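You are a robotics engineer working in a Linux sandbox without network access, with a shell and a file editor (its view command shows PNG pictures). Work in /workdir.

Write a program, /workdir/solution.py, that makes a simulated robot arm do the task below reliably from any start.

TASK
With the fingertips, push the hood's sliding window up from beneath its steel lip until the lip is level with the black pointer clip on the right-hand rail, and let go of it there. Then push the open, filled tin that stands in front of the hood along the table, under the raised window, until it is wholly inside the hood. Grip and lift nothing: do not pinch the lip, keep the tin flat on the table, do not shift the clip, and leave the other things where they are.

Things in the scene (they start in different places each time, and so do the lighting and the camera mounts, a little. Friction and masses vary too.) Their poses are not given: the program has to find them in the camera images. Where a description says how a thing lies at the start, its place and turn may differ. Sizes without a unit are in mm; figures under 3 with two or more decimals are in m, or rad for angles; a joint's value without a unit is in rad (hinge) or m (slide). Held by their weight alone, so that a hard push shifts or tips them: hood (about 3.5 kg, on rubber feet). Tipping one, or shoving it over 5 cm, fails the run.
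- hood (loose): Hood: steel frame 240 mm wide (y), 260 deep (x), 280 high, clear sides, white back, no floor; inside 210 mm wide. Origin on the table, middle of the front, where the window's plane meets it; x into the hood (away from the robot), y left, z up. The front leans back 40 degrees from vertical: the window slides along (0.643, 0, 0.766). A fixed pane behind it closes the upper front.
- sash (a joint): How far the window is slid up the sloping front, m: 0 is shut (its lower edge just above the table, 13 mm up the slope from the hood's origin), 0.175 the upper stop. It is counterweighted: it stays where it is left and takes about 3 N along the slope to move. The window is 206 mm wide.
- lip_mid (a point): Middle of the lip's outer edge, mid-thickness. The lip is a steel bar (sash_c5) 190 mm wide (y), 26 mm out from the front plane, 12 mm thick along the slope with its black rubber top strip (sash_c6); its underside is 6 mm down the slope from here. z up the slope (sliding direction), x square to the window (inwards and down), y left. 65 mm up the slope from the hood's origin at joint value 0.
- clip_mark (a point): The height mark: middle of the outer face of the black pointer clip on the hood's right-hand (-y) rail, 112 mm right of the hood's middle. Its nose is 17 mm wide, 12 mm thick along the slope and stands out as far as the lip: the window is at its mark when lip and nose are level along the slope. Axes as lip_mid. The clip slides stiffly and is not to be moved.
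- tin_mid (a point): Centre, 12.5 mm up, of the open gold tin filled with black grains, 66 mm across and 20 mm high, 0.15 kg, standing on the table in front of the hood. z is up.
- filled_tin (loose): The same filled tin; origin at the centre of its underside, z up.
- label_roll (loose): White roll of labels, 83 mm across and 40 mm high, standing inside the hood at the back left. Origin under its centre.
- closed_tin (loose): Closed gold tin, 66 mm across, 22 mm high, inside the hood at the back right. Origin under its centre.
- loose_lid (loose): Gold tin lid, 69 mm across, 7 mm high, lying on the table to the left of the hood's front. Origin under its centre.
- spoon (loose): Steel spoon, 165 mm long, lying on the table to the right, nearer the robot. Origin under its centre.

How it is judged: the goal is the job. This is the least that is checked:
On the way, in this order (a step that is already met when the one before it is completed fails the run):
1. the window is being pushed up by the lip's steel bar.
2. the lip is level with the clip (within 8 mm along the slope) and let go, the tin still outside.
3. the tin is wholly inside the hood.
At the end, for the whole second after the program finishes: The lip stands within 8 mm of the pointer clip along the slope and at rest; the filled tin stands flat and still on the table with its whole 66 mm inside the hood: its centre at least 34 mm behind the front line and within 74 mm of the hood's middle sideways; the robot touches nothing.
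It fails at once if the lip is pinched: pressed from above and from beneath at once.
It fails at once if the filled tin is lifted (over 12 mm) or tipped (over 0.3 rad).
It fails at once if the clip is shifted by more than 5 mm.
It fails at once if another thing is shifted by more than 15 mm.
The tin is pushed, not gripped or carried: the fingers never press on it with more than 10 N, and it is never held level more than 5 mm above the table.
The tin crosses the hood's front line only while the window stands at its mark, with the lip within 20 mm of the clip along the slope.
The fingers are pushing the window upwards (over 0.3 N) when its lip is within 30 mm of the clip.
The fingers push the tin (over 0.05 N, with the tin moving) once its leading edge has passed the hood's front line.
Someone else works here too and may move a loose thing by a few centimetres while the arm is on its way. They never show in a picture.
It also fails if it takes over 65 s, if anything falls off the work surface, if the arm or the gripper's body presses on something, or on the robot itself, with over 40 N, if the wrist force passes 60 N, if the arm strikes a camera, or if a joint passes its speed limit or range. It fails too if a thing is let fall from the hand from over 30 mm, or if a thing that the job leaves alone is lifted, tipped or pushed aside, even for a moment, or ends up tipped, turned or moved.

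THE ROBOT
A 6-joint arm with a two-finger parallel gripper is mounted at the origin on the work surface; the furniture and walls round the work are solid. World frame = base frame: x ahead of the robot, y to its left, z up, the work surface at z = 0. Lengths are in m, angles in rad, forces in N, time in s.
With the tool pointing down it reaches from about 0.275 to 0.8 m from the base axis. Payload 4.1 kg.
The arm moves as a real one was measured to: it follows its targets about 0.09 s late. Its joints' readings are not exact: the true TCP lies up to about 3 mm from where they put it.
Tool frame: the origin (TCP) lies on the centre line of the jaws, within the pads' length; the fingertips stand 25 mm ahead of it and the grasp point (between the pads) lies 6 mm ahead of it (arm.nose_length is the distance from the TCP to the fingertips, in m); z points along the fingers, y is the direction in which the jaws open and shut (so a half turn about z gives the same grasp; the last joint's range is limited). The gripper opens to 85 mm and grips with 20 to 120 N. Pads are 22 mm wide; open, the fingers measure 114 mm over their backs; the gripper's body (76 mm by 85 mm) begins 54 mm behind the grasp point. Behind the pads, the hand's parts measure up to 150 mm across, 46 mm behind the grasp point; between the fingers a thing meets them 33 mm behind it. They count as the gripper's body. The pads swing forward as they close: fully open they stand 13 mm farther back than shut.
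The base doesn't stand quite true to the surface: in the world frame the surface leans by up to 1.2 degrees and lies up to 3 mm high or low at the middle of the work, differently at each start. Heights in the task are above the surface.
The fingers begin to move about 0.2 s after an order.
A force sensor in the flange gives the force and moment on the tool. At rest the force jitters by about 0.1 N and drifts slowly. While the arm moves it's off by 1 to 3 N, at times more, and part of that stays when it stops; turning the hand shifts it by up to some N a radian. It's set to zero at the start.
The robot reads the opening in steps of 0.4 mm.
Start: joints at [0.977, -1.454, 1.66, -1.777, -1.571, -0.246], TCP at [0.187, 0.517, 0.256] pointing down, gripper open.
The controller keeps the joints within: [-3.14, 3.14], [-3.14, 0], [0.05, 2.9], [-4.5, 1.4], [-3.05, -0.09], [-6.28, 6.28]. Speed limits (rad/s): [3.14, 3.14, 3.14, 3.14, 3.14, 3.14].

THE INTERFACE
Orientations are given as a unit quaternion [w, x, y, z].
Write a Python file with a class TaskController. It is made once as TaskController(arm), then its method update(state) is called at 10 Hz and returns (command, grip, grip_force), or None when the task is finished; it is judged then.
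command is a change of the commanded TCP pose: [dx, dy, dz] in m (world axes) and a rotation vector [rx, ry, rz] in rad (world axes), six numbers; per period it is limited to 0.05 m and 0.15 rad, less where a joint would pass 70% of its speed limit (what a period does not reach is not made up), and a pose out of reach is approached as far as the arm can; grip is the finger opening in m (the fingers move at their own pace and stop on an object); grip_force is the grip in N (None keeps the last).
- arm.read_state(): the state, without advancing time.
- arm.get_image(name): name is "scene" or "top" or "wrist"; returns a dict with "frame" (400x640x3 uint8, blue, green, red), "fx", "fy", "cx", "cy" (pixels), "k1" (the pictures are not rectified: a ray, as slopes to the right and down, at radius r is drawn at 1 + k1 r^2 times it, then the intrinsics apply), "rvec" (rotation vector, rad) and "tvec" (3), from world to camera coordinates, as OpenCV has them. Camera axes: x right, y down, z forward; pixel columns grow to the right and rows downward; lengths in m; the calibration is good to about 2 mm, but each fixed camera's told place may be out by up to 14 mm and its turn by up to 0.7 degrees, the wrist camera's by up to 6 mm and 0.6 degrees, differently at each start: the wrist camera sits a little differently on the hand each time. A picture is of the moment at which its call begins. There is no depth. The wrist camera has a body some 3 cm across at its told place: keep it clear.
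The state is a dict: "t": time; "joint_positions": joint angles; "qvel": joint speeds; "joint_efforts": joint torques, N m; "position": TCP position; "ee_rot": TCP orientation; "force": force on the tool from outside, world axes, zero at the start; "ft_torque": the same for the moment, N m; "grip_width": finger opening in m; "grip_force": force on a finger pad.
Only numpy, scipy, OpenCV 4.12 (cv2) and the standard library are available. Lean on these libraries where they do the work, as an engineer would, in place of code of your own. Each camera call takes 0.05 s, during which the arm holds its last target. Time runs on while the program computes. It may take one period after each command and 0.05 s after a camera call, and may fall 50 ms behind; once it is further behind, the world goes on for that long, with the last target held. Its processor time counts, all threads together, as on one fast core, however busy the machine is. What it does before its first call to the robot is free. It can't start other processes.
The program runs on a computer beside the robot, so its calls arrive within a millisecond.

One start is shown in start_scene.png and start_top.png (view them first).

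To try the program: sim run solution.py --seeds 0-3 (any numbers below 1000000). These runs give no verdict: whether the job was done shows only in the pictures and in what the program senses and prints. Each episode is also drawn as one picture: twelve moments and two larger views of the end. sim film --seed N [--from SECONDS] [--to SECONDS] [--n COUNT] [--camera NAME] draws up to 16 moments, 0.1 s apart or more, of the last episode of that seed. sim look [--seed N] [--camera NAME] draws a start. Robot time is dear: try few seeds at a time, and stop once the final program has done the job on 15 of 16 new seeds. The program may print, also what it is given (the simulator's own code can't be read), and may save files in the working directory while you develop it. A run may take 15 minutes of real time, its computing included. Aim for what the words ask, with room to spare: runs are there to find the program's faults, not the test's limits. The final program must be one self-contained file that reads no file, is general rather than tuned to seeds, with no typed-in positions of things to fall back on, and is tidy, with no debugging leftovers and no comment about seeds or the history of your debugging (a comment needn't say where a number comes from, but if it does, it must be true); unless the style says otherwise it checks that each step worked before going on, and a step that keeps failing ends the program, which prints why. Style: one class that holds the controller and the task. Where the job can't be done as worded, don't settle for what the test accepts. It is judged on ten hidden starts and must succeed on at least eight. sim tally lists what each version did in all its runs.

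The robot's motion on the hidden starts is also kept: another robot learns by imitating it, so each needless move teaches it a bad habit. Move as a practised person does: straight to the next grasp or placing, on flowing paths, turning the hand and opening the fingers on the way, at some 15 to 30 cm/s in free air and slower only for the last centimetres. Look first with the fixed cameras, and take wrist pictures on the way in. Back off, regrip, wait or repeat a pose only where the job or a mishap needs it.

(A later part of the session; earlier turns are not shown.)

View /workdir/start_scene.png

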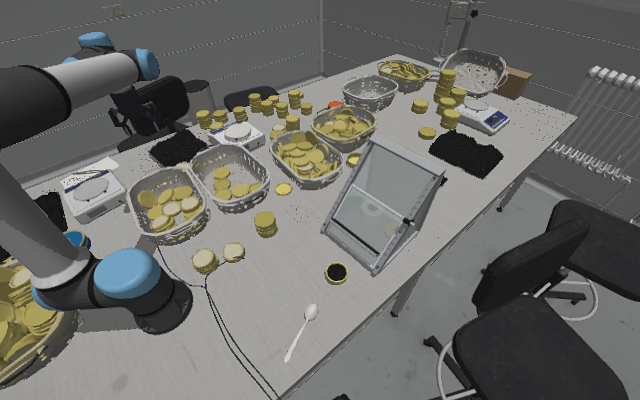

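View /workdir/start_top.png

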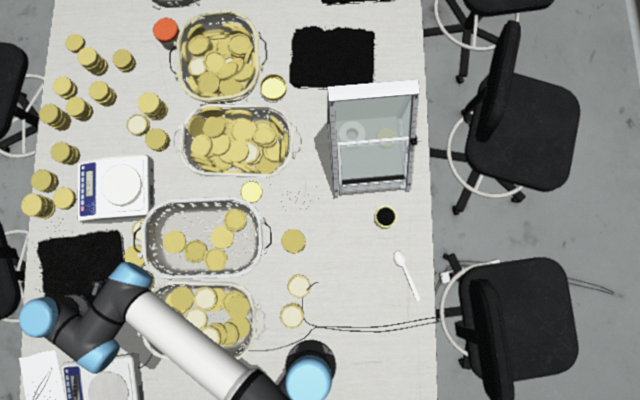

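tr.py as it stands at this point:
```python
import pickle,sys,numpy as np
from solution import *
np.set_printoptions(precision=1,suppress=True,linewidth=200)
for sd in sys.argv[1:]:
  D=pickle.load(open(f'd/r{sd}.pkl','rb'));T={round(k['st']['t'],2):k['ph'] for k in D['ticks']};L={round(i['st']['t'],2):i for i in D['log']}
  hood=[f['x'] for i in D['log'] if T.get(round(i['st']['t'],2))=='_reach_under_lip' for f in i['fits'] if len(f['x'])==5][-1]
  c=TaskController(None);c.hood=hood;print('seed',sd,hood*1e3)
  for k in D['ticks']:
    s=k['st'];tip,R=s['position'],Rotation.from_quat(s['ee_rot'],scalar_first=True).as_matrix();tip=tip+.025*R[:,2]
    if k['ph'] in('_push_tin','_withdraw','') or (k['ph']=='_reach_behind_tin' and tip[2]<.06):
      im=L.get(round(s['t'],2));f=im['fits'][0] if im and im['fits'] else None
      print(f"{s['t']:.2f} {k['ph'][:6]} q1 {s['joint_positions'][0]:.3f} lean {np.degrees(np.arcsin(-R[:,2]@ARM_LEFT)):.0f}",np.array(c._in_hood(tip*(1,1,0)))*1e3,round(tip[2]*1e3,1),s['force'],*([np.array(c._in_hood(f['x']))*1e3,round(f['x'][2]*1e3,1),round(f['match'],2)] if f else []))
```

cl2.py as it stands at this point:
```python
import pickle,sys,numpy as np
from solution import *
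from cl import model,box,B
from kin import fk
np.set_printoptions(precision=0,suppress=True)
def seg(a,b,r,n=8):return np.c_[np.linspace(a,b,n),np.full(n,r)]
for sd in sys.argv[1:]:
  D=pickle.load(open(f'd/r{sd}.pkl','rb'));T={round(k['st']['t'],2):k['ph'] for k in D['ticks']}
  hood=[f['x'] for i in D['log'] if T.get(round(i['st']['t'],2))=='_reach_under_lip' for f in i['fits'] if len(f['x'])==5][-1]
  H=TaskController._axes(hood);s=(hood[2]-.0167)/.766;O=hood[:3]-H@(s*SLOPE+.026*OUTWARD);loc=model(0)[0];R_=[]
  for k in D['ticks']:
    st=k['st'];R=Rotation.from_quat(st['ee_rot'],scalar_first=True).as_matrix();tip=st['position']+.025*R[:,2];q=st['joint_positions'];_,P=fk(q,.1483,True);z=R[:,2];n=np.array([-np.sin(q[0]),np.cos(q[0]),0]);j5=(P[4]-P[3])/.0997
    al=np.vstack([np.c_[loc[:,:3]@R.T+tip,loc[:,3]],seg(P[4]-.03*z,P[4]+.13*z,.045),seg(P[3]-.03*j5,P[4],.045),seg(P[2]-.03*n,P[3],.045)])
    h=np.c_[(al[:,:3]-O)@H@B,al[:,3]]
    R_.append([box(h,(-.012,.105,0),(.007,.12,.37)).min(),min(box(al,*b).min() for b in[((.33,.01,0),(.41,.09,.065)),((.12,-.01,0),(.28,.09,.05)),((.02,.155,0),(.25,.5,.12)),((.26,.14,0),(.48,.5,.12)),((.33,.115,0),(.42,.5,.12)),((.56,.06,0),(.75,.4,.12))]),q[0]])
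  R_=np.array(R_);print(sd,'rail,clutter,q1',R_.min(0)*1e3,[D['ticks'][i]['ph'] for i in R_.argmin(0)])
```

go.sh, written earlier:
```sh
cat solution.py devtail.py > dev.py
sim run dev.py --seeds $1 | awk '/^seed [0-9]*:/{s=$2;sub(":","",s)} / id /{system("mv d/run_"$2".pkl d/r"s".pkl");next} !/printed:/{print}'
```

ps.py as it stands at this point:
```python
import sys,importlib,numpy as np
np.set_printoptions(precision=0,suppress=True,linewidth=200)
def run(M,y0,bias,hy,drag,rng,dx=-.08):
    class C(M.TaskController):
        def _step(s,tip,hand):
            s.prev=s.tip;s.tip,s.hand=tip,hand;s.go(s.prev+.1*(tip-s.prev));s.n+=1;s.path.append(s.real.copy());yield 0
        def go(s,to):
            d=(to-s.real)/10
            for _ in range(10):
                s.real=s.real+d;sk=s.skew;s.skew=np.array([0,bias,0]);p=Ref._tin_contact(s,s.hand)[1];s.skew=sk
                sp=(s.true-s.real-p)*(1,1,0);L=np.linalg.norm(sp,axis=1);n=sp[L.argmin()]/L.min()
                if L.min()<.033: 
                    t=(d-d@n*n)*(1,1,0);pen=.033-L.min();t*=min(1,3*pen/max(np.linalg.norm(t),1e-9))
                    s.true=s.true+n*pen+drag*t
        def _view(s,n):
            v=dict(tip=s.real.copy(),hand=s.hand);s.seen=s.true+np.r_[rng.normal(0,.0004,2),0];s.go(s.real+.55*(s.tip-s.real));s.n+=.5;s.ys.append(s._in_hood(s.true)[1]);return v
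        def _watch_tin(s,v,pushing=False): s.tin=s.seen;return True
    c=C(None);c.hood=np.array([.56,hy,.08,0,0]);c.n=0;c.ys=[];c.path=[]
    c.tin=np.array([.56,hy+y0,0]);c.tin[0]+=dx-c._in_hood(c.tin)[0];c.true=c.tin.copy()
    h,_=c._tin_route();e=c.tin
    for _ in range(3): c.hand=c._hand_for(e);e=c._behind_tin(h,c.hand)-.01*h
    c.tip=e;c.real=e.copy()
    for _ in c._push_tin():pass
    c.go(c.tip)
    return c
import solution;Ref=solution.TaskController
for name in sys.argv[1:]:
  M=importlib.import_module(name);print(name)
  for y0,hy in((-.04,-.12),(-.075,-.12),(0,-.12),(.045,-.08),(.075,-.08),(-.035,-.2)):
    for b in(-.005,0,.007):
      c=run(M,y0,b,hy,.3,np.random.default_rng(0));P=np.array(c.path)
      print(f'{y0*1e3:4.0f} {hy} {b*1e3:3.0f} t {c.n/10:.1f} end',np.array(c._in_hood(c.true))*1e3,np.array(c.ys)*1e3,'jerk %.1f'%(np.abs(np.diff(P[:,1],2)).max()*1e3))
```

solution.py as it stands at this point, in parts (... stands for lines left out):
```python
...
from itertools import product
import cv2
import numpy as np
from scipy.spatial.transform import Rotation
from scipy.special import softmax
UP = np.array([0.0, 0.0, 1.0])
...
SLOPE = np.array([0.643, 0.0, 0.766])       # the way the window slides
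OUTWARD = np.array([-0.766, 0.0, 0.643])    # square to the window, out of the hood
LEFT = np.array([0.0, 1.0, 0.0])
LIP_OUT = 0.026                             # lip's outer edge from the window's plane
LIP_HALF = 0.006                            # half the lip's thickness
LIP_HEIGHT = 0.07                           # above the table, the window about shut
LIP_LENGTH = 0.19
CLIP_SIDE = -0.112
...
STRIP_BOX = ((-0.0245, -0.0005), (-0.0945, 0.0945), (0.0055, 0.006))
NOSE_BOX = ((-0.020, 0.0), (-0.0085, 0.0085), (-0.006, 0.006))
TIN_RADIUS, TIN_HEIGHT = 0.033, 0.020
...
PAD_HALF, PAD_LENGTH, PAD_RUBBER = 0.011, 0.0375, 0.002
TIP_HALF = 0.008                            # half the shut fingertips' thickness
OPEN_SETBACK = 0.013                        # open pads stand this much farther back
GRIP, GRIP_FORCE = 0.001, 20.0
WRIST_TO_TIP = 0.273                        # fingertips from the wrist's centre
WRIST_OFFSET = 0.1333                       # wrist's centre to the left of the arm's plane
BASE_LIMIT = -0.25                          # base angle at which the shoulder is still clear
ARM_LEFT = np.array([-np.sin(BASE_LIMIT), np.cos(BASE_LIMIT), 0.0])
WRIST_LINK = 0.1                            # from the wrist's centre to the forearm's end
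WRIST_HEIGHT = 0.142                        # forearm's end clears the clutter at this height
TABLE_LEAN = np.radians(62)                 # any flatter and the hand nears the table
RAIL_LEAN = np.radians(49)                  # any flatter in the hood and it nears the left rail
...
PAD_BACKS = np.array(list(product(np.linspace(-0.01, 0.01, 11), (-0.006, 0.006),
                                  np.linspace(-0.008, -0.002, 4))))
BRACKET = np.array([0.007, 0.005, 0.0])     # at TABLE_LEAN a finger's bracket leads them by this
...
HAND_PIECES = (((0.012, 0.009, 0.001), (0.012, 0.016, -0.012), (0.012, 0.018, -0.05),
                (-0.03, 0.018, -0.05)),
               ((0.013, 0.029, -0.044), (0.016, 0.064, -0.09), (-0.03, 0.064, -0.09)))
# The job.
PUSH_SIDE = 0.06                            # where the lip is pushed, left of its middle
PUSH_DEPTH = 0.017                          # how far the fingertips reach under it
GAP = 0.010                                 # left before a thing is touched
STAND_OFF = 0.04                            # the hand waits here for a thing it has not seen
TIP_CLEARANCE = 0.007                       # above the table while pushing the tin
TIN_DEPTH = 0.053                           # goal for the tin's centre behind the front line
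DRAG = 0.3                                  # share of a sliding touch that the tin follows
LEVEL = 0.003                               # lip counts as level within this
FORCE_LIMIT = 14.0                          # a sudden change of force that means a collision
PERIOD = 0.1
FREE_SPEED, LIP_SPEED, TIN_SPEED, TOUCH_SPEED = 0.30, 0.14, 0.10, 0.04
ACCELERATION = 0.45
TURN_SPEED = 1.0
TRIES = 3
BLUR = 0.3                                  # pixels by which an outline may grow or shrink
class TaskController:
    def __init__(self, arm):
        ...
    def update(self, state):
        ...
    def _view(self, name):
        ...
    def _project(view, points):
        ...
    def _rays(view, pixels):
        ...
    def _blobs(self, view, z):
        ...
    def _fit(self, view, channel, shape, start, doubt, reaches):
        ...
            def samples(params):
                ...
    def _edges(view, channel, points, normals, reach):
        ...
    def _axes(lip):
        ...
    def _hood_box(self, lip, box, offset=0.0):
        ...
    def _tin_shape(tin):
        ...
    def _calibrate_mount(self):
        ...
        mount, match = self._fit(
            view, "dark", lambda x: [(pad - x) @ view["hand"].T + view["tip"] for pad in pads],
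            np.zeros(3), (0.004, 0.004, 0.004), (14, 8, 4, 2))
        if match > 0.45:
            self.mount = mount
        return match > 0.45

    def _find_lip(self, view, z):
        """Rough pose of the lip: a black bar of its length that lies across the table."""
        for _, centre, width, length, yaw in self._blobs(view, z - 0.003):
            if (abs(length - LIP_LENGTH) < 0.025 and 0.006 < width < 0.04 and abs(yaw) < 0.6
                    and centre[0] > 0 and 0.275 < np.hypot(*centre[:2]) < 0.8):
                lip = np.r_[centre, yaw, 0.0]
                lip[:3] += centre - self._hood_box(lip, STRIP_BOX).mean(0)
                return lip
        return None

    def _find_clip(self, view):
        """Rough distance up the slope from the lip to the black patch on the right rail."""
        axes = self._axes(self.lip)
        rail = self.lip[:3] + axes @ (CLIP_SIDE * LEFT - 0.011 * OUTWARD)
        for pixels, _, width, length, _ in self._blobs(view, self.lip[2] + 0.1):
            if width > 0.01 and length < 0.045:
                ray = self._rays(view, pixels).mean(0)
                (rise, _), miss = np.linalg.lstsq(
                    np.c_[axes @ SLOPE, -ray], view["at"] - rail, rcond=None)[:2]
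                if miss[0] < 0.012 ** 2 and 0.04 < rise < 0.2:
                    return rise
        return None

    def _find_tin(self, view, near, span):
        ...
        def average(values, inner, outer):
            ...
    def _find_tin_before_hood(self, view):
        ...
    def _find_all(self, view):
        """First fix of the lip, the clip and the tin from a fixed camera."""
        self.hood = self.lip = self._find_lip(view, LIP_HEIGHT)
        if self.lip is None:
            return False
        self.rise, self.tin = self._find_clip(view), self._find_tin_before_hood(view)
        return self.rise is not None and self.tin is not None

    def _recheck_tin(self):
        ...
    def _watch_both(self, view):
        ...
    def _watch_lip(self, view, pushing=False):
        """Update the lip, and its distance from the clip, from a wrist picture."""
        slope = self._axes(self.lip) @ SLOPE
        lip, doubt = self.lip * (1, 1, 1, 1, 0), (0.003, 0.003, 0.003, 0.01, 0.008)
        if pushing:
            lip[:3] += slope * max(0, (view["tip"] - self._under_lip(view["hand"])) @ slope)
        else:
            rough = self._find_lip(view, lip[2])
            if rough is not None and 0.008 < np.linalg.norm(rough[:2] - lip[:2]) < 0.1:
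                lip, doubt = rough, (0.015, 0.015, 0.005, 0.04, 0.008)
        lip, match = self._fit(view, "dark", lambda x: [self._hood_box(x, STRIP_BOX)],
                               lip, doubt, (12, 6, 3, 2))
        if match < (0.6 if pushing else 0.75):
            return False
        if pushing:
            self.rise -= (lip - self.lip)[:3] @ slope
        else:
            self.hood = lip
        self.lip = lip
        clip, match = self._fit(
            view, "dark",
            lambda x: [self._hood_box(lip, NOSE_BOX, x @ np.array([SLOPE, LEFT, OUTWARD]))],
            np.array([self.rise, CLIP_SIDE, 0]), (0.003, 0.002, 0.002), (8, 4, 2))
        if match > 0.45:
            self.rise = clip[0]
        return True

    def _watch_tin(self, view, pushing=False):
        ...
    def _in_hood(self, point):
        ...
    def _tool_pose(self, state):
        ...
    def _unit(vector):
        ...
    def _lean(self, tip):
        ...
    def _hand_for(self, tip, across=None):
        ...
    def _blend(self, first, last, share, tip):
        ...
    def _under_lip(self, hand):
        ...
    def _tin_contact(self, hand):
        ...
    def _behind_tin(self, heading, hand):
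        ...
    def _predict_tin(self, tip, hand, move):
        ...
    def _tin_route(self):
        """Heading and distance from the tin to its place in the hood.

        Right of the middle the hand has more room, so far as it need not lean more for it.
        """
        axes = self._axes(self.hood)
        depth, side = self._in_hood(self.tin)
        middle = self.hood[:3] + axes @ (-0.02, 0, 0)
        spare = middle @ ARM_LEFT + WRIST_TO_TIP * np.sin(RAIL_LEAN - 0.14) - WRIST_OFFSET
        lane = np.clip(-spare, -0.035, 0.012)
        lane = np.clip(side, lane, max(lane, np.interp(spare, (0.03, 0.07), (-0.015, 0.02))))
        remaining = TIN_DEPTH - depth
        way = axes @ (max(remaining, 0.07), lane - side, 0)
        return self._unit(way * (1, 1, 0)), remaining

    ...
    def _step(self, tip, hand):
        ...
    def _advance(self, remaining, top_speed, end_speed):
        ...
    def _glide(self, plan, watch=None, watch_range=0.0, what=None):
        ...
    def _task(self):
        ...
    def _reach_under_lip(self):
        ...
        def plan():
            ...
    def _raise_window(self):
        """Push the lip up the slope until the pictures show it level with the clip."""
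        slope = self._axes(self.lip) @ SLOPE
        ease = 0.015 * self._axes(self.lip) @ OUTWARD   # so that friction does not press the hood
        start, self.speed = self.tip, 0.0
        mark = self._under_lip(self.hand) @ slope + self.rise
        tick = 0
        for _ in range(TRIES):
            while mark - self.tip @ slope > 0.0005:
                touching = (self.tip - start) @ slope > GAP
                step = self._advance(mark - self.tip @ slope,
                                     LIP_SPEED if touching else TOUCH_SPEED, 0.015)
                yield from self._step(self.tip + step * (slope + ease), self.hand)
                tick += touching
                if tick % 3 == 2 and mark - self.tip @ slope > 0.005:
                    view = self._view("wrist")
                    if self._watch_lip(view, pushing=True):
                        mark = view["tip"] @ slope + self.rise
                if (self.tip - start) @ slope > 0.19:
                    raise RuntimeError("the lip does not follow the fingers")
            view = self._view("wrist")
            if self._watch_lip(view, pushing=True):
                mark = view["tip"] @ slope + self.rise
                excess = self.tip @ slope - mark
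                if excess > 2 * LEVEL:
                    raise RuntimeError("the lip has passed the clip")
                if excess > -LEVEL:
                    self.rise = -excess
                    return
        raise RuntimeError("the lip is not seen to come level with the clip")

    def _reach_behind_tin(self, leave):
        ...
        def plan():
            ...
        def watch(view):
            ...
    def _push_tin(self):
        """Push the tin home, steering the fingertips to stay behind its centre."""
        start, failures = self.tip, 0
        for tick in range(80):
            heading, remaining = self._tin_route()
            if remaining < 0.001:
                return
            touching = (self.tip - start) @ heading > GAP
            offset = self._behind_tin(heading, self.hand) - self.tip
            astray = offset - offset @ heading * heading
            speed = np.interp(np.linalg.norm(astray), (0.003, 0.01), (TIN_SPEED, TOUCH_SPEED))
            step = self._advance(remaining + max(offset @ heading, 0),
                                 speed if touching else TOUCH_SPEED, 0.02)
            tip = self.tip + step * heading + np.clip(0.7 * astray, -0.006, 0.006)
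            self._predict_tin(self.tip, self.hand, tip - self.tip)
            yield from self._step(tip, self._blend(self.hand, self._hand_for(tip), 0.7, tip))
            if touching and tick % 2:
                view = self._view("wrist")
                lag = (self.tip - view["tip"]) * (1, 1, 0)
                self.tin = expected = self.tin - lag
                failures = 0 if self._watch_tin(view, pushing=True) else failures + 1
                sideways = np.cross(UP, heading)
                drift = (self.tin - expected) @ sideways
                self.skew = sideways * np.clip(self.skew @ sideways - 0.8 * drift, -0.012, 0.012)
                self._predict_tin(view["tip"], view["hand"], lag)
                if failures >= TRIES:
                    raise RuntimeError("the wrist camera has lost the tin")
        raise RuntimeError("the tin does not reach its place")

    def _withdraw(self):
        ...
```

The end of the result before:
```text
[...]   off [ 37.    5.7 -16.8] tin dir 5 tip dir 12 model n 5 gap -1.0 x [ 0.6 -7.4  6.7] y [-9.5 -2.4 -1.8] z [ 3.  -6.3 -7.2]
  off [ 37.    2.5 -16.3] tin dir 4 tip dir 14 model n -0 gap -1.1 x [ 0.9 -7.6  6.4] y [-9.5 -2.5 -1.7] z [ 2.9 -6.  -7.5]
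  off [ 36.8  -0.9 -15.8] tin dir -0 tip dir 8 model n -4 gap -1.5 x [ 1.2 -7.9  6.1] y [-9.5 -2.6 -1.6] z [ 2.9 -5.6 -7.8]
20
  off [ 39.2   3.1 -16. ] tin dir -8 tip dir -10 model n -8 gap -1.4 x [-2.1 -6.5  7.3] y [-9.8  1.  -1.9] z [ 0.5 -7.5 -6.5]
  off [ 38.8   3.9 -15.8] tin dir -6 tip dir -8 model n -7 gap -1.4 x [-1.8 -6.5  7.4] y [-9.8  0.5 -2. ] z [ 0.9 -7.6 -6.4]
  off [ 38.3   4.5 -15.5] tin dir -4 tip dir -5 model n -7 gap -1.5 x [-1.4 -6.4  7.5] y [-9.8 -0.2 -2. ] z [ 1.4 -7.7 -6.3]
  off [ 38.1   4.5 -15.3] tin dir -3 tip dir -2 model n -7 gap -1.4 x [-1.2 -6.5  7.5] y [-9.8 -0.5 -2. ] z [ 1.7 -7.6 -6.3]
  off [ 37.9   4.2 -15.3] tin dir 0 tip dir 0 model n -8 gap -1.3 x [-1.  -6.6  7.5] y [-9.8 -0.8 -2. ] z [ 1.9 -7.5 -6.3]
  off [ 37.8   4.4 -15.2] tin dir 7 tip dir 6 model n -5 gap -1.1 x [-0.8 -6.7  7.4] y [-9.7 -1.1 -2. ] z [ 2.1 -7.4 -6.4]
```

```bash
cd /workdir && cp solution.py v20.py && sed -i 's/^DRAG = 0.3 /DRAG = 0.5 /; s/- 0.8 \* drift, -0.012, 0.012)/- 0.6 * drift, -0.008, 0.008)/; s/(max(remaining, 0.07), lane - side, 0)/(max(remaining, 0.1), lane - side, 0)/' solution.py && sed -i 's/for b in(-.005,0,.007)/for b in(-.004,0,.004)/; s/run(M,y0,b,hy,.3/run(M,y0,b,hy,.5/; s/3\*pen/5*pen/' ps.py && python3 ps.py v19 v20 solution
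```

```text
v19
 -40 -0.12  -4 t 2.0 end [ 54. -14.] [-39. -37. -33. -28. -24. -20. -16.] jerk 2.3
 -40 -0.12   0 t 2.0 end [ 54. -36.] [-40. -39. -38. -37. -37. -38. -37.] jerk 1.5
 -40 -0.12   4 t 1.9 end [ 54. -53.] [-40. -41. -44. -48. -51. -53. -53.] jerk 2.4
 -75 -0.12  -4 t 2.2 end [ 53. -27.] [-71. -67. -62. -56. -50. -43. -35. -28.] jerk 2.4
 -75 -0.12   0 t 2.0 end [ 53. -45.] [-72. -69. -67. -65. -62. -58. -50.] jerk 2.7
 -75 -0.12   4 t 1.8 end [ 59. -72.] [-73. -72. -72. -73. -72. -71.] jerk 2.5
   0 -0.12  -4 t 2.0 end [55. 24.] [ 0.  1.  3.  6.  9. 14. 20.] jerk 2.1
   0 -0.12   0 t 2.0 end [55. 24.] [ 0.  1.  3.  6. 10. 14. 19.] jerk 2.0
   0 -0.12   4 t 2.0 end [54.  3.] [0. 1. 1. 2. 3. 2. 3.] jerk 2.9
  45 -0.08  -4 t 1.9 end [54. 39.] [44. 43. 43. 44. 44. 43. 40.] jerk 2.3
  45 -0.08   0 t 2.0 end [54. 20.] [44. 40. 37. 34. 31. 26. 22.] jerk 2.2
  45 -0.08   4 t 2.0 end [53.  5.] [43. 39. 32. 24. 17. 10.  6.] jerk 2.4
  75 -0.08  -4 t 2.0 end [54. 33.] [72. 67. 63. 59. 54. 47. 39.] jerk 2.1
  75 -0.08   0 t 2.2 end [53. 19.] [72. 65. 58. 51. 44. 35. 27. 20.] jerk 2.5
  75 -0.08   4 t 2.2 end [54.  6.] [73. 64. 55. 44. 33. 23. 15.  7.] jerk 1.8
 -35 -0.2  -4 t 2.2 end [53. 15.] [-30. -23. -16.  -9.  -3.   3.   9.  15.] jerk 2.2
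 -35 -0.2   0 t 2.0 end [53. -3.] [-31. -26. -22. -19. -16. -13.  -7.] jerk 2.0
 -35 -0.2   4 t 1.8 end [ 59. -27.] [-32. -29. -29. -29. -28. -27.] jerk 2.8
v20
 -40 -0.12  -4 t 2.2 end [ 54. -14.] [-39. -37. -33. -28. -25. -22. -18. -15.] jerk 1.9
 -40 -0.12   0 t 2.0 end [ 54. -37.] [-40. -39. -38. -37. -37. -38. -37.] jerk 1.6
 -40 -0.12   4 t 2.5 end [ 54. -54.] [-40. -41. -44. -47. -51. -55. -57. -56. -54.] jerk 2.4
 -75 -0.12  -4 t 2.7 end [ 54. -21.] [-73. -67. -60. -54. -47. -40. -34. -28. -24. -21.] jerk 2.1
 -75 -0.12   0 t 2.3 end [ 53. -35.] [-73. -69. -64. -59. -55. -50. -44. -39.] jerk 1.6
 -75 -0.12   4 t 2.3 end [ 53. -53.] [-73. -70. -68. -67. -67. -67. -64. -58.] jerk 2.8
   0 -0.12  -4 t 2.2 end [55. 27.] [ 0.  1.  3.  6.  9. 13. 19. 26.] jerk 1.5
   0 -0.12   0 t 2.2 end [55. 26.] [ 0.  1.  3.  6.  9. 13. 19. 25.] jerk 1.5
   0 -0.12   4 t 2.0 end [54.  4.] [0. 1. 1. 2. 2. 2. 3.] jerk 1.5
  45 -0.08  -4 t 2.3 end [53. 29.] [44. 43. 43. 45. 47. 45. 41. 34.] jerk 2.5
  45 -0.08   0 t 2.0 end [54. 20.] [44. 40. 37. 34. 31. 26. 23.] jerk 2.1
  45 -0.08   4 t 2.5 end [53.  8.] [43. 39. 32. 25. 19. 13.  9.  6.  6.] jerk 1.7
  75 -0.08  -4 t 2.3 end [54. 27.] [72. 67. 63. 61. 58. 51. 42. 33.] jerk 3.5
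  75 -0.08   0 t 2.3 end [53. 18.] [72. 65. 58. 51. 44. 36. 29. 22.] jerk 2.1
  75 -0.08   4 t 2.8 end [53. 13.] [73. 64. 54. 44. 35. 27. 20. 14. 10. 11.] jerk 1.8
 -35 -0.2  -4 t 2.7 end [53. 21.] [-33. -25. -16.  -7.  -0.   5.  10.  15.  18.  21.] jerk 1.8
 -35 -0.2   0 t 2.3 end [53. 10.] [-33. -27. -21. -15.  -9.  -4.   2.   7.] jerk 1.5
 -35 -0.2   4 t 2.5 end [53. -0.] [-33. -28. -26. -25. -25. -24. -19. -11.  -2.] jerk 3.0
solution
 -40 -0.12  -4 t 2.2 end [ 54. -17.] [-39. -37. -33. -28. -25. -23. -20. -18.] jerk 1.7
 -40 -0.12   0 t 2.0 end [ 54. -37.] [-40. -39. -38. -37. -37. -37. -37.] jerk 1.6
 -40 -0.12   4 t 2.2 end [ 54. -52.] [-40. -41. -44. -47. -50. -54. -54. -52.] jerk 1.7
 -75 -0.12  -4 t 2.5 end [ 53. -26.] [-73. -67. -60. -54. -47. -41. -35. -30. -27.] jerk 1.5
 -75 -0.12   0 t 2.3 end [ 53. -38.] [-73. -69. -64. -59. -54. -49. -44. -40.] jerk 1.6
 -75 -0.12   4 t 2.2 end [ 54. -58.] [-73. -70. -68. -66. -64. -63. -60. -58.] jerk 1.4
   0 -0.12  -4 t 2.0 end [53. 21.] [ 0.  1.  3.  5.  9. 12. 17.] jerk 1.1
   0 -0.12   0 t 2.0 end [53. 21.] [ 0.  1.  3.  5.  9. 13. 17.] jerk 1.1
   0 -0.12   4 t 2.0 end [54.  4.] [0. 1. 1. 2. 2. 3. 4.] jerk 0.9
  45 -0.08  -4 t 2.0 end [54. 40.] [44. 43. 43. 44. 45. 43. 41.] jerk 1.9
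  45 -0.08   0 t 2.0 end [54. 23.] [44. 40. 37. 34. 30. 26. 24.] jerk 1.5
  45 -0.08   4 t 2.3 end [54. 10.] [43. 39. 32. 25. 19. 13. 10. 10.] jerk 1.6
  75 -0.08  -4 t 2.0 end [53. 41.] [72. 67. 63. 59. 55. 49. 44.] jerk 1.8
  75 -0.08   0 t 2.2 end [53. 26.] [72. 65. 58. 51. 44. 36. 31. 26.] jerk 1.6
  75 -0.08   4 t 2.5 end [54. 14.] [73. 64. 55. 45. 36. 27. 21. 16. 14.] jerk 1.6
 -35 -0.2  -4 t 2.5 end [53. 18.] [-33. -25. -16.  -7.  -0.   4.   8.  13.  16.] jerk 2.2
 -35 -0.2   0 t 2.3 end [53.  6.] [-33. -27. -21. -14.  -8.  -4.   1.   4.] jerk 1.4
 -35 -0.2   4 t 2.2 end [ 54. -11.] [-33. -28. -26. -23. -21. -19. -16. -12.] jerk 1.6
```

```bash
cd /workdir && sed -i 's/np.clip(-spare, -0.035, 0.012)/np.clip(-spare, -0.028, 0.012)/' solution.py && bash go.sh 21-21 && python3 tr.py 21 && python3 cl2.py 21
```

```text
seed 21: ran (11.9 s)
  peaks (forces smoothed over 0.04 s; joint_speed as a share of its limit): {'wrist_N': 4.72, 'joint_speed': 0.31}
    Done: lip -0.5 mm from the clip, tin's centre 53 mm inside and -36 mm to the left.
seed 21 drawn, picture: /workdir/pics/film_82_21.png
1 run
seed 21 [ 588.1 -122.4   81.5 -114.3    1.2]
7.10 _reach q1 -0.206 lean 40 [-133.8  -31.4] 46.4 [-2.  -2.8  0.7] [-82.4 -39.6] 2.1 0.92
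7.25 _reach q1 -0.226 lean 41 [-133.7  -40.7] 33.2 [-1.4 -2.2  1.9]
7.35 _reach q1 -0.238 lean 41 [-131.4  -46.1] 26.0 [-1.3 -3.4  1.5]
7.45 _push_ q1 -0.248 lean 41 [-129.6  -49.9] 21.0 [-1.3 -3.4  1. ]
7.55 _push_ q1 -0.251 lean 41 [-127.7  -51.1] 19.4 [-1.6 -3.   1.7]
7.65 _push_ q1 -0.250 lean 41 [-124.   -50.9] 19.3 [-1.6 -3.   1.7]
7.75 _push_ q1 -0.250 lean 41 [-120.   -50.6] 19.3 [-2.2 -3.   1.8]
7.85 _push_ q1 -0.250 lean 40 [-114.9  -50.1] 19.3 [-2.4 -2.7  1.9] [-77.  -39.5] 2.8 0.8
8.00 _push_ q1 -0.249 lean 40 [-105.8  -49.5] 19.3 [-3.1 -2.7  1.6]
8.10 _push_ q1 -0.249 lean 39 [-96.6 -49.4] 19.3 [-2.6 -2.6  0.6] [-59.4 -40. ] 2.8 0.8
8.25 _push_ q1 -0.250 lean 39 [-85.9 -49.7] 19.3 [-2.2 -2.7  1.8]
8.35 _push_ q1 -0.251 lean 39 [-76.8 -50.9] 19.2 [-2.2 -3.3  2. ] [-40.5 -41.8] 2.5 0.79
8.50 _push_ q1 -0.251 lean 39 [-66.6 -52.6] 19.2 [-2.8 -3.1  2.2]
8.60 _push_ q1 -0.251 lean 39 [-58.9 -55. ] 19.1 [-2.  -3.3  1.7] [-22.5 -44.4] 2.5 0.78
8.75 _push_ q1 -0.251 lean 40 [-49.7 -57.6] 19.1 [-2.9 -2.6  1.3]
8.85 _push_ q1 -0.251 lean 40 [-42.4 -60.4] 19.1 [-2.6 -2.8  1.7] [ -6.6 -46.3] 2.5 0.73
9.00 _push_ q1 -0.251 lean 41 [-33.2 -62.7] 19.1 [-2.6 -2.7  2.1]
9.10 _push_ q1 -0.251 lean 41 [-24.6 -64. ] 19.2 [-2.1 -3.6  1.7] [ 10.  -46.6] 2.5 0.68
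9.25 _push_ q1 -0.250 lean 40 [-14.2 -64.4] 19.2 [-2.6 -2.6  2.5]
9.35 _push_ q1 -0.249 lean 40 [ -5.  -63.3] 19.2 [-2.4 -2.9  1.9] [ 27.4 -44. ] 2.5 0.69
9.50 _push_ q1 -0.248 lean 39 [  5.5 -61.1] 19.1 [-2.1 -3.2  1.9]
9.60 _push_ q1 -0.247 lean 38 [ 13.4 -58. ] 19.1 [-1.3 -3.5  0.8] [ 45.1 -39. ] 2.5 0.69
9.75 _withd q1 -0.247 lean 37 [ 19.2 -54.3] 18.9 [-1.9 -3.4  1. ]
9.85 _withd q1 -0.248 lean 36 [ 19.3 -52. ] 19.2 [-0.5 -3.4  1.1]
9.95 _withd q1 -0.248 lean 36 [ 14.3 -51.1] 19.6 [ 0.3 -3.7  1. ]
10.05 _withd q1 -0.247 lean 36 [  5.  -49.2] 21.5 [ 0.3 -3.3  1. ]
10.15 _withd q1 -0.241 lean 36 [ -7.  -45.1] 25.6 [-0.6 -4.1  1. ]
10.25 _withd q1 -0.232 lean 36 [-18.2 -39.7] 31.2 [-1.3 -3.8  1.7]
10.35 _withd q1 -0.224 lean 36 [-25.7 -35.3] 35.9 [-1.  -3.2  1.8]
10.45  q1 -0.219 lean 36 [-29.3 -32.7] 38.5 [-0.9 -3.2  1.3] [ 51.  -35.4] 2.5 0.91
21 rail,clutter,q1 [  36.   15. -251.] ['_reach_under_lip', '_push_tin', '_raise_window']
```

```bash
cd /workdir && md5sum solution.py && sim run solution.py --seeds 100-103
```

```text
67b4841856d73c10584637fd9b956dd3  solution.py
seed 100: ran (11.05 s)
  peaks (forces smoothed over 0.04 s; joint_speed as a share of its limit): {'wrist_N': 4.69, 'joint_speed': 0.34}
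  printed:
    Done: lip +0.7 mm from the clip, tin's centre 51 mm inside and +22 mm to the left.
seed 101: ran (11.7 s)
  peaks (forces smoothed over 0.04 s; joint_speed as a share of its limit): {'wrist_N': 7.19, 'joint_speed': 0.33}
  printed:
    Done: lip +0.1 mm from the clip, tin's centre 52 mm inside and -16 mm to the left.
seed 102: ran (11.25 s)
  peaks (forces smoothed over 0.04 s; joint_speed as a share of its limit): {'wrist_N': 4.64, 'joint_speed': 0.34}
  printed:
    Done: lip +0.4 mm from the clip, tin's centre 53 mm inside and +15 mm to the left.
seed 103: ran (5.1 s)
  peaks (forces smoothed over 0.04 s; joint_speed as a share of its limit): {'wrist_N': 2.77, 'joint_speed': 0.39}
  printed:
    Stopped at 3.8 s: the wrist camera does not find the lip
seed 100 drawn, picture: /workdir/pics/film_86_100.png
seed 101 drawn, picture: /workdir/pics/film_86_101.png
seed 102 drawn, picture: /workdir/pics/film_86_102.png
seed 103 drawn, picture: /workdir/pics/film_86_103.png
4 run
```

View /workdir/pics/film_86_103.png

```bash
cd /workdir && bash go.sh 103-103; cat show.py
```

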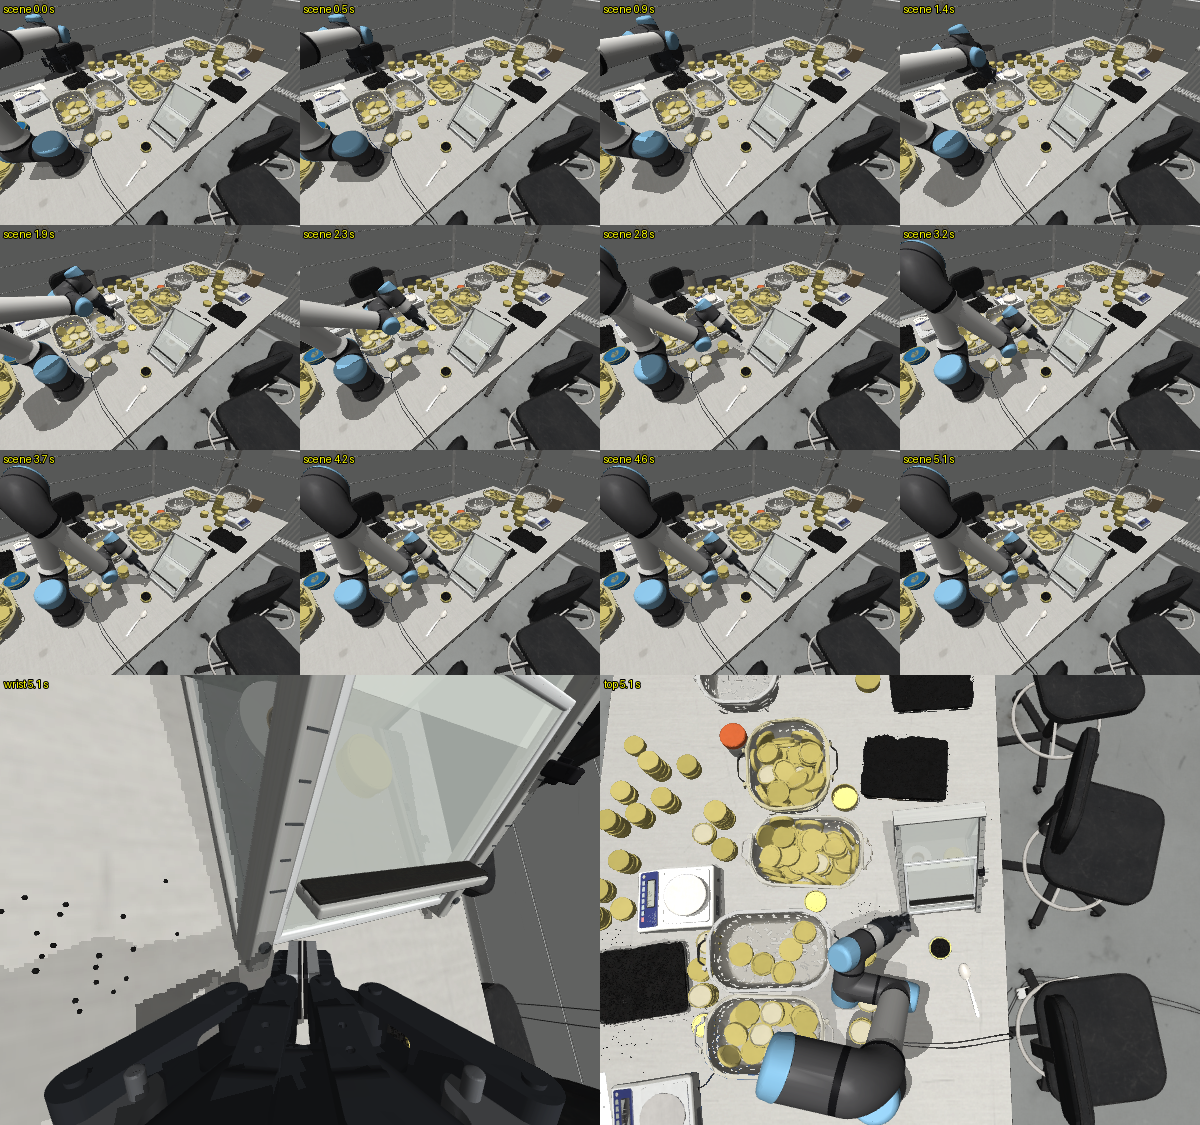

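```text
seed 103: ran (5.2 s)
  peaks (forces smoothed over 0.04 s; joint_speed as a share of its limit): {'wrist_N': 2.77, 'joint_speed': 0.39}
    Stopped at 3.8 s: the wrist camera does not find the lip
seed 103 drawn, picture: /workdir/pics/film_87_103.png
1 run
import pickle,sys,cv2,numpy as np
from solution import *
np.set_printoptions(precision=1,suppress=True,linewidth=200)
D=pickle.load(open(f'd/r{sys.argv[1]}.pkl','rb'));F=[]
for i,im in enumerate(D['log']):
    print(i,im['name'],f"{im['st']['t']:.2f}",im['cam']['tip']*1e3,*[f"| {f['x']*1e3} {f['match']:.2f}" for f in im['fits']])
    v=im['cam'];f=cv2.undistort(im['frame'],v['K'],np.array([im['k1'],0,0,0]));pr=lambda b:cv2.convexHull((TaskController._project(v,b)*16).astype(np.int32))
    for q in im['fits']:
        for b in q['bodies']:cv2.polylines(f,[pr(b)],True,(0,0,255),1,cv2.LINE_AA,4)
    if im['name']=='wrist':
        for p in HAND_PIECES:cv2.polylines(f,[pr(np.vstack([p,np.multiply(p,[1,-1,1])])@v['hand'].T+v['tip'])],True,(0,200,0),1,cv2.LINE_AA,4)
    cv2.putText(f,f"{i} t={im['st']['t']:.2f}",(5,20),0,.6,(0,0,255),2);F.append(f)
if len(sys.argv)>3:
  for k in D['ticks']:
    s=k['st'];R=Rotation.from_quat(s['ee_rot'],scalar_first=True).as_matrix();tip=s['position']+.025*R[:,2]
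    print(f"{s['t']:.2f} {k['ph'][:14]:14} cpu {k['cpu']*1e3:3.0f} q1 {s['joint_positions'][0]:.3f}",tip*1e3,None if k['cmd'] is None else (k['cmd']-tip)*1e3,s['force'])
idx=eval(sys.argv[2]) if len(sys.argv)>2 and sys.argv[2]!='-' else np.linspace(2,len(F)-3,12).round().astype(int)
F=[F[i] for i in idx]
while len(F)%3:F.append(F[0]*0)
cv2.imwrite('d/s.png',np.vstack([np.hstack(F[i:i+3]) for i in range(0,len(F),3)]))
```

```bash
cd /workdir && python3 show.py 103 "range(1,10)"
```

View /workdir/d/s.png

```text
0 top 0.00 [187.4 517.  231.3]
1 wrist 0.05 [187.5 517.  231.3] | [ 2.5 -2.6 -0.9] 0.63
2 wrist 2.00 [389.4 111.7 193.4] | [ 386.5 -174.5    0. ] 0.93 | [ 507.5 -164.8   75.3  107.7    2.9] 0.74
3 wrist 2.25 [410.9  60.1 171.3] | [ 386.6 -173.9    0. ] 0.89 | [ 507.6 -165.8   76.4  106.7    2.1] 0.70
4 wrist 2.50 [432.2  11.1 144. ] | [ 387.3 -174.2    0. ] 0.59 | [ 508.1 -162.3   74.   106.1   -0.9] 0.62
5 wrist 2.75 [452.4 -31.6 113.5] | [ 508.4 -163.8   75.   105.9    0.3] 0.57
6 wrist 3.00 [467.6 -59.8  88.3] | [ 508.6 -162.7   75.8  105.5   -1.9] 0.48
7 wrist 3.25 [476.5 -74.4  73. ] | [ 508.8 -162.    75.2  104.7   -1.2] 0.50
8 wrist 3.50 [478.5 -77.5  69.5] | [ 508.9 -162.1   75.2  104.9   -1.4] 0.50
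9 wrist 3.75 [478.5 -77.4  69.6] | [ 508.9 -159.9   73.7  105.7   -0.7] 0.48
10 top 3.80 [478.6 -77.5  69.6]
11 scene 3.85 [478.5 -77.5  69.6]
```

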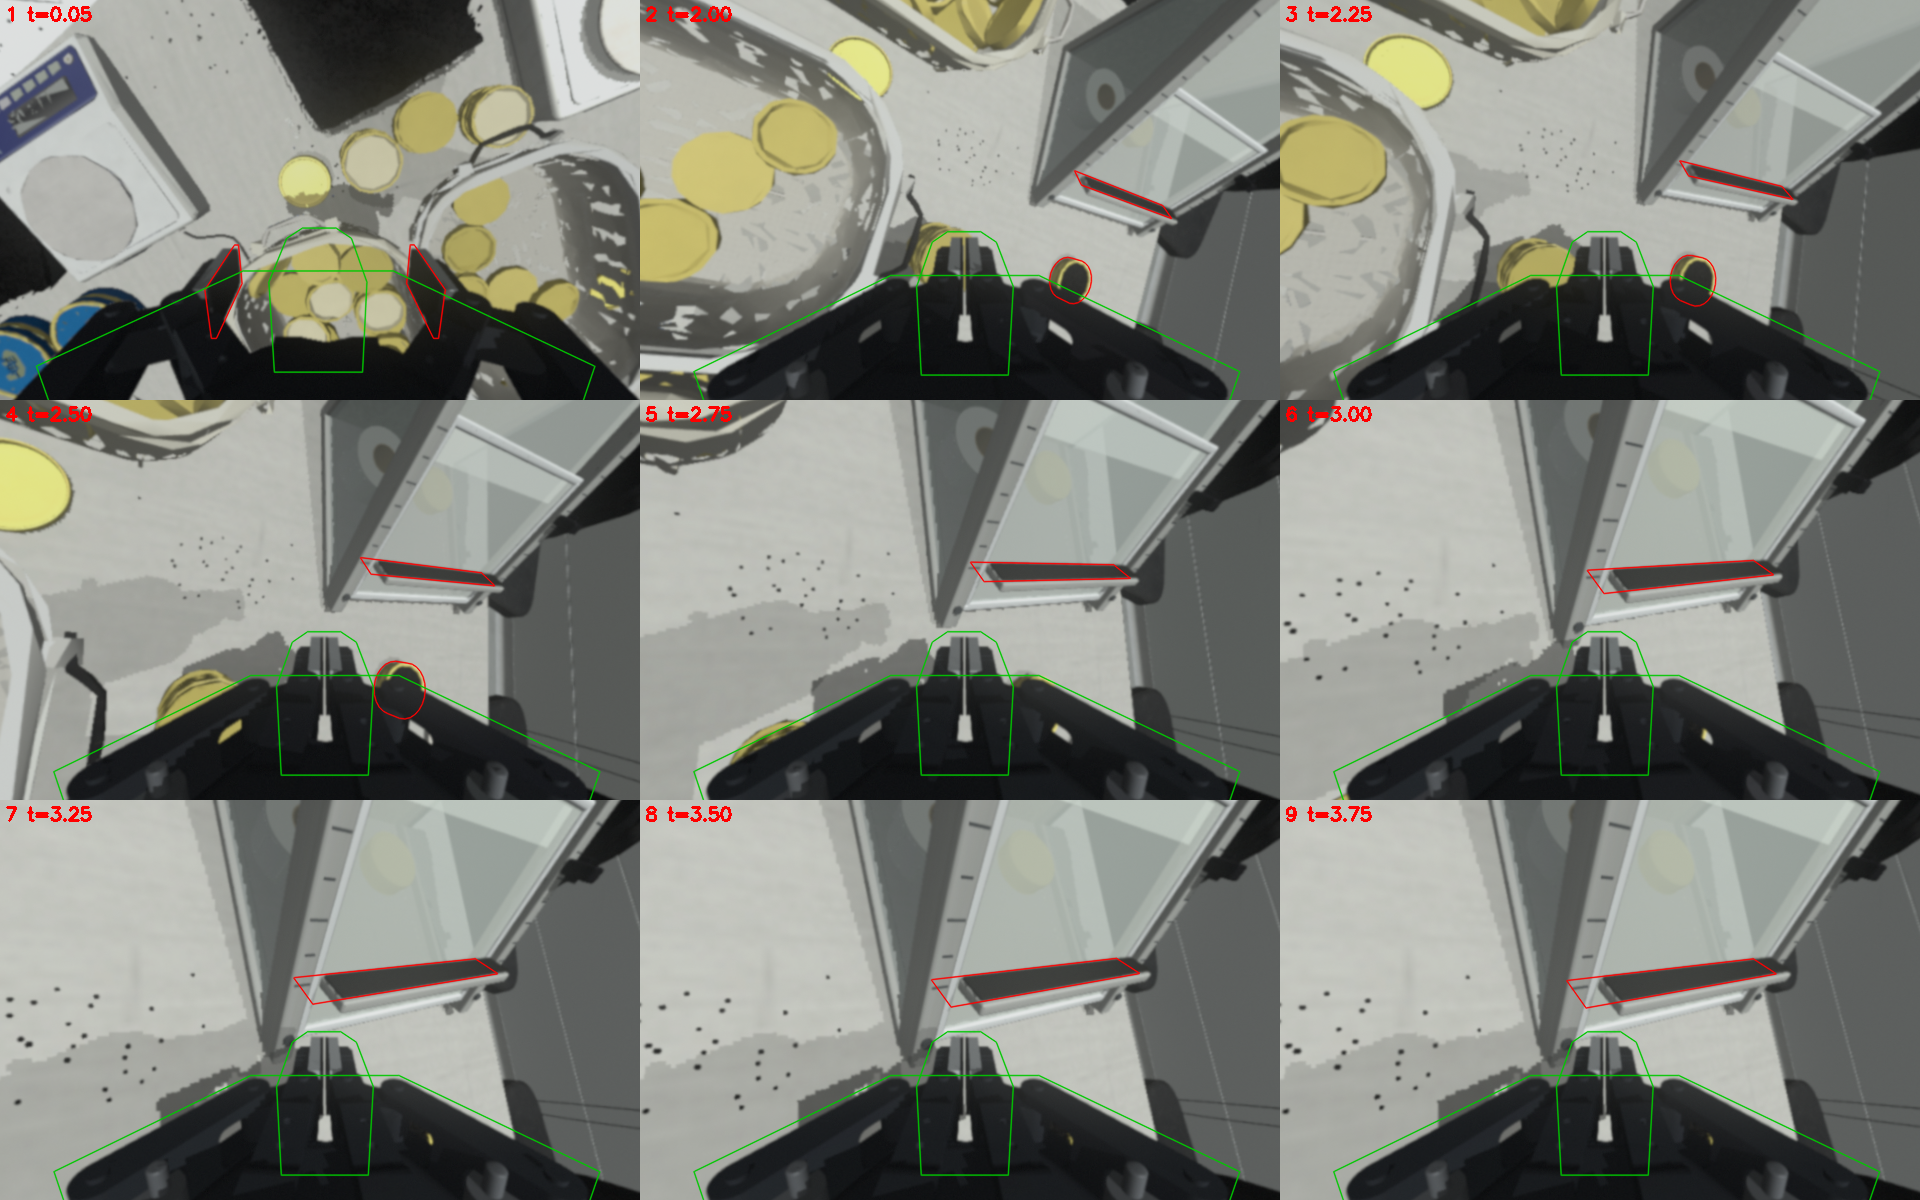

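```bash
cd /workdir && cat t1.py | head -40; cat > lp.py <<'E'
import pickle,sys,time,numpy as np
from t1 import *
np.set_printoptions(precision=1,suppress=True,linewidth=200)
D=pickle.load(open(f'd/r103.pkl','rb'));L=D['log']
for k in (0,10):
  e=mk({'top':L[k]},L[k]['st']);v=e._view('top');print(e._find_all(v),e.hood*1e3 if e.hood is not None else None,e.rise,e.tin)
  print([ (c*1e3,round(w*1e3),round(l*1e3)) for _,c,w,l,y in e._blobs(v,.067) if .14<l<.24 and w<.05])
e=mk({'top':L[0]},L[0]['st']);e._find_all(e._view('top'));H=e.hood
for im in L[2:9]:
  e=mk({'wrist':im},im['st']);e.mount=L[1]['fits'][0]['x'];v=e._view('wrist')
  print([ (c*1e3,round(w*1e3),round(l*1e3)) for _,c,w,l,y in e._blobs(v,.067) if np.linalg.norm(c-H[:3])<.2 and l>.1])
  t=time.time();x,m=e._fit(v,'dark',lambda x:[e._hood_box(x,STRIP_BOX)],H+(0,-.02,0,0,0),(.015,.015,.005,.04,.008),(12,6,3,2));print('   ',x*1e3,m,time.time()-t)
E
python3 lp.py
```

```text
import pickle,cv2,numpy as np,time
from solution import *
import solution as S
np.set_printoptions(precision=4,suppress=True,linewidth=170)
class Arm:
    nose_length=.025
    def read_state(s): return s.st
    def get_image(s,n): return s.d[n]
if not hasattr(TaskController,'_task'):
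    TaskController._task=lambda s:None
    def tp(s,st):
        R=Rotation.from_quat(st['ee_rot'],scalar_first=True).as_matrix();return st['position']+.025*R[:,2],R
    TaskController._tool_pose=tp
def mk(d,st):
    a=Arm();a.d=d;a.st=st;c=TaskController(a);c.state=st;return c
if __name__=='__main__':
  M=[]
  for k in range(20):
    d=pickle.load(open(f'd/p{k}.pkl','rb'));c=mk(d,d['st']);f=c._fit;m=[]
    c._fit=lambda *a:(m.append(f(*a)),m[-1])[1]
    t=time.time();c._calibrate_mount();t1=time.time()
    v=c._view('top');c.lip=c._find_lip(v,.07);r=c._find_clip(v);tin=c._find_tin(v,0);t2=time.time()
    v=c._view('scene');M.append(c.mount)
    print(k,c.mount*1e3,round(m[0][2],2),r and round(r,4),c._find_hood(v))
  print(np.mean(M,0),np.std(M,0))
True [ 515.6 -157.7   70.6  110.2    0. ] 0.09061967649266155 [ 0.4 -0.2  0. ]
[(array([1164.7,  454.7,   67. ]), 45, 174), (array([547.3, 508. ,  67. ]), 12, 153), (array([ 528.8, -156.2,   67. ]), 12, 185), (array([ 528.4, -155.2,   67. ]), 10, 183), (array([1163.5,  456. ,   67. ]), 49, 183), (array([547.4, 506. ,  67. ]), 19, 159), (array([529.3, 707.6,  67. ]), 43, 161), (array([ 522.3, -160.6,   67. ]), 27, 199), (array([280. , 292.5,  67. ]), 11, 141)]
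True [ 515.6 -157.7   70.6  110.2    0. ] 0.09037681890220614 [ 0.4 -0.2  0. ]
[(array([1163.8,  454.1,   67. ]), 44, 174), (array([547.3, 508. ,  67. ]), 12, 153), (array([ 528.8, -156.2,   67. ]), 12, 185), (array([ 60.6, 428.7,  67. ]), 47, 148), (array([ 528.3, -155.2,   67. ]), 10, 183), (array([1163. ,  457.7,   67. ]), 48, 180), (array([547.6, 505. ,  67. ]), 18, 159), (array([529.2, 708.8,  67. ]), 42, 161), (array([ 522.3, -160.6,   67. ]), 27, 199)]
[(array([ 492.4, -319. ,   67. ]), 30, 108)]
    [ 509.4 -182.8   75.5  110.9   -4.4] 0.9523809523809523 0.01320505142211914
[(array([ 497.6, -318.6,   67. ]), 27, 103), (array([677., -85.,  67.]), 119, 426)]
    [ 509.4 -182.1   75.7  109.9   -4. ] 0.9523809523809523 0.01011204719543457
[(array([ 517.1, -249.8,   67. ]), 93, 316), (array([631. , -58.3,  67. ]), 107, 314)]
    [ 509.6 -181.1   76.2  108.4   -3.6] 0.9555555555555556 0.010217428207397461
[(array([ 517.4, -234.8,   67. ]), 74, 290), (array([599.5, -50.7,  67. ]), 83, 245)]
    [ 509.8 -180.6   76.8  107.4   -3.2] 0.9183673469387755 0.012753486633300781
[(array([ 517.7, -219.2,   67. ]), 54, 263), (array([581.1, -50. ,  67. ]), 69, 209)]
    [ 510.1 -180.1   77.4  105.8   -3.4] 0.88 0.013733386993408203
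[(array([ 518.2, -208.4,   67. ]), 41, 244), (array([571.8, -52.1,  67. ]), 63, 190)]
    [ 510.4 -180.1   77.6  105.6   -3.8] 0.88 0.012274503707885742
[(array([ 518.3, -205.9,   67. ]), 37, 238), (array([570.2, -52.2,  67. ]), 60, 186)]
    [ 510.5 -180.2   77.5  106.1   -3.8] 0.86 0.012664079666137695
```

```bash
cd /workdir && cp solution.py v21.py && python3 - <<'E'
s=open('solution.py').read()
def rep(a,b):
    global s
    assert s.count(a)==1,a
    s=s.replace(a,b)
rep('''    def _find_lip(self, view, z):
        """Rough pose of the lip: a black bar of its length that lies across the table."""
        for _, centre, width, length, yaw in self._blobs(view, z - 0.003):''','''    def _find_lip(self, view):
        """Rough pose of the lip: a black bar of its length that lies across the table."""
        for _, centre, width, length, yaw in self._blobs(view, LIP_HEIGHT - 0.003):''')
rep("self._find_lip(view, LIP_HEIGHT)","self._find_lip(view)")
rep('''    def _find_clip(self''','''    def _search_lip(self, view):
        """Rough pose of the lip near its last one: where its strip is black and its border not."""
        dark = np.where(view["free"], np.clip(view["dark"], 0, 0.8), np.float32(0.4))
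        steps = np.linspace(-0.06, 0.06, 31)
        shifts = np.array(list(product(steps, steps, [0])))
        along = np.linspace(-0.09, 0.09, 8)
        patches = (((-0.018, -0.007), along, 1.0), ((-0.031, 0.005), along, -0.6),
                   ((-0.012,), (-0.089, 0.089), 0.3), ((-0.012,), (-0.1, 0.1), -0.3))
        poses = self.lip + np.outer((0, -0.09, 0.09), (0, 0, 0, 1, 0))
        scores = np.zeros((len(poses), len(shifts)))
        for (pose, score), (outward, left, weight) in product(zip(poses, scores), patches):
            points = self._hood_box(pose, (outward, left, [LIP_HALF])) + shifts[:, None]
            pixels = self._project(view, points.reshape(-1, 3)).reshape(len(shifts), -1, 2)
            score += weight * cv2.remap(dark, pixels.astype(np.float32), None, cv2.INTER_LINEAR,
                                        borderValue=0.4).mean(1)
        turn, shift = np.unravel_index(scores.argmax(), scores.shape)
        return poses[turn] + np.r_[shifts[shift], 0, 0]

    def _find_clip(self''')
rep('''        slope = self._axes(self.lip) @ SLOPE
        lip, doubt = self.lip * (1, 1, 1, 1, 0), (0.003, 0.003, 0.003, 0.01, 0.008)
        if pushing:
            lip[:3] += slope * max(0, (view["tip"] - self._under_lip(view["hand"])) @ slope)
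        else:
            rough = self._find_lip(view, lip[2])
            if rough is not None and 0.008 < np.linalg.norm(rough[:2] - lip[:2]) < 0.1:
                lip, doubt = rough, (0.015, 0.015, 0.005, 0.04, 0.008)
        lip, match = self._fit(view, "dark", lambda x: [self._hood_box(x, STRIP_BOX)],
                               lip, doubt, (12, 6, 3, 2))
        if match < (0.6 if pushing else 0.75):
''','''        def fit(start, doubt):
            return self._fit(view, "dark", lambda x: [self._hood_box(x, STRIP_BOX)],
                             np.r_[start[:4], 0], doubt, (12, 6, 3, 2))

        slope = self._axes(self.lip) @ SLOPE
        lip = self.lip.copy()
        if pushing:
            lip[:3] += slope * max(0, (view["tip"] - self._under_lip(view["hand"])) @ slope)
        lip, match = fit(lip, (0.003, 0.003, 0.003, 0.01, 0.008))
        if match < 0.85 and not pushing:
            anew = fit(self._search_lip(view), (0.015, 0.015, 0.005, 0.04, 0.008))
            if anew[1] > match + 0.05:
                lip, match = anew
        if match < (0.6 if pushing else 0.7):
''')
open('solution.py','w').write(s)
E
awk 'length>100' solution.py
cat > lp2.py <<'E'
import pickle,sys,time,glob,importlib,numpy as np
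from t1 import Arm
np.set_printoptions(precision=1,suppress=True,linewidth=200)
for name in sys.argv[1:]:
 M=importlib.import_module(name);rng=np.random.default_rng(0);tot=np.zeros(3);ts=[];ms=[]
 for f in sorted(glob.glob('d/r[0-9]*.pkl')):
  D=pickle.load(open(f,'rb'));L=D['log'];T={round(k['st']['t'],2):k['ph'] for k in D['ticks']}
  W=[i for i in L[2:] if T.get(round(i['st']['t'],2))=='_reach_under_lip' and i['name']=='wrist']
  H=[q['x'] for i in W for q in i['fits'] if len(q['x'])==5][-1]
  if '103' in f:H=np.array([.5105,-.1802,.0775,.106,0])
  a=Arm();e=M.TaskController(a);e.mount=L[1]['fits'][0]['x'];V=[]
  for im in W: a.d={'wrist':im};a.st=im['st'];V.append(e._view('wrist'))
  res=[];bad=0
  for v in V:
    ok=0
    for n in range(6):
      e.lip=H+rng.uniform(-1,1,5)*(.04,.04,.008,.08,0);e.rise=.1;t=time.time();r=e._watch_lip(v);ts.append(time.time()-t)
      err=np.linalg.norm((e.lip-H)[:3]);ok+=r and err<.008;bad+=r and err>=.008;tot+=(1,r and err<.008,r and err>=.008)
    res.append(int(ok))
  if name=='solution':print(f,res,bad)
 print(name,tot,np.mean(ts),np.max(ts))
E
OMP_NUM_THREADS=1 python3 lp2.py v21 solution
```

```text
Traceback (most recent call last):
  File "/workdir/lp2.py", line 11, in <module>
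    a=Arm();e=M.TaskController(a);e.mount=L[1]['fits'][0]['x'];V=[]
                                          ~~~~~~~~~~~~^^^
IndexError: list index out of range
```

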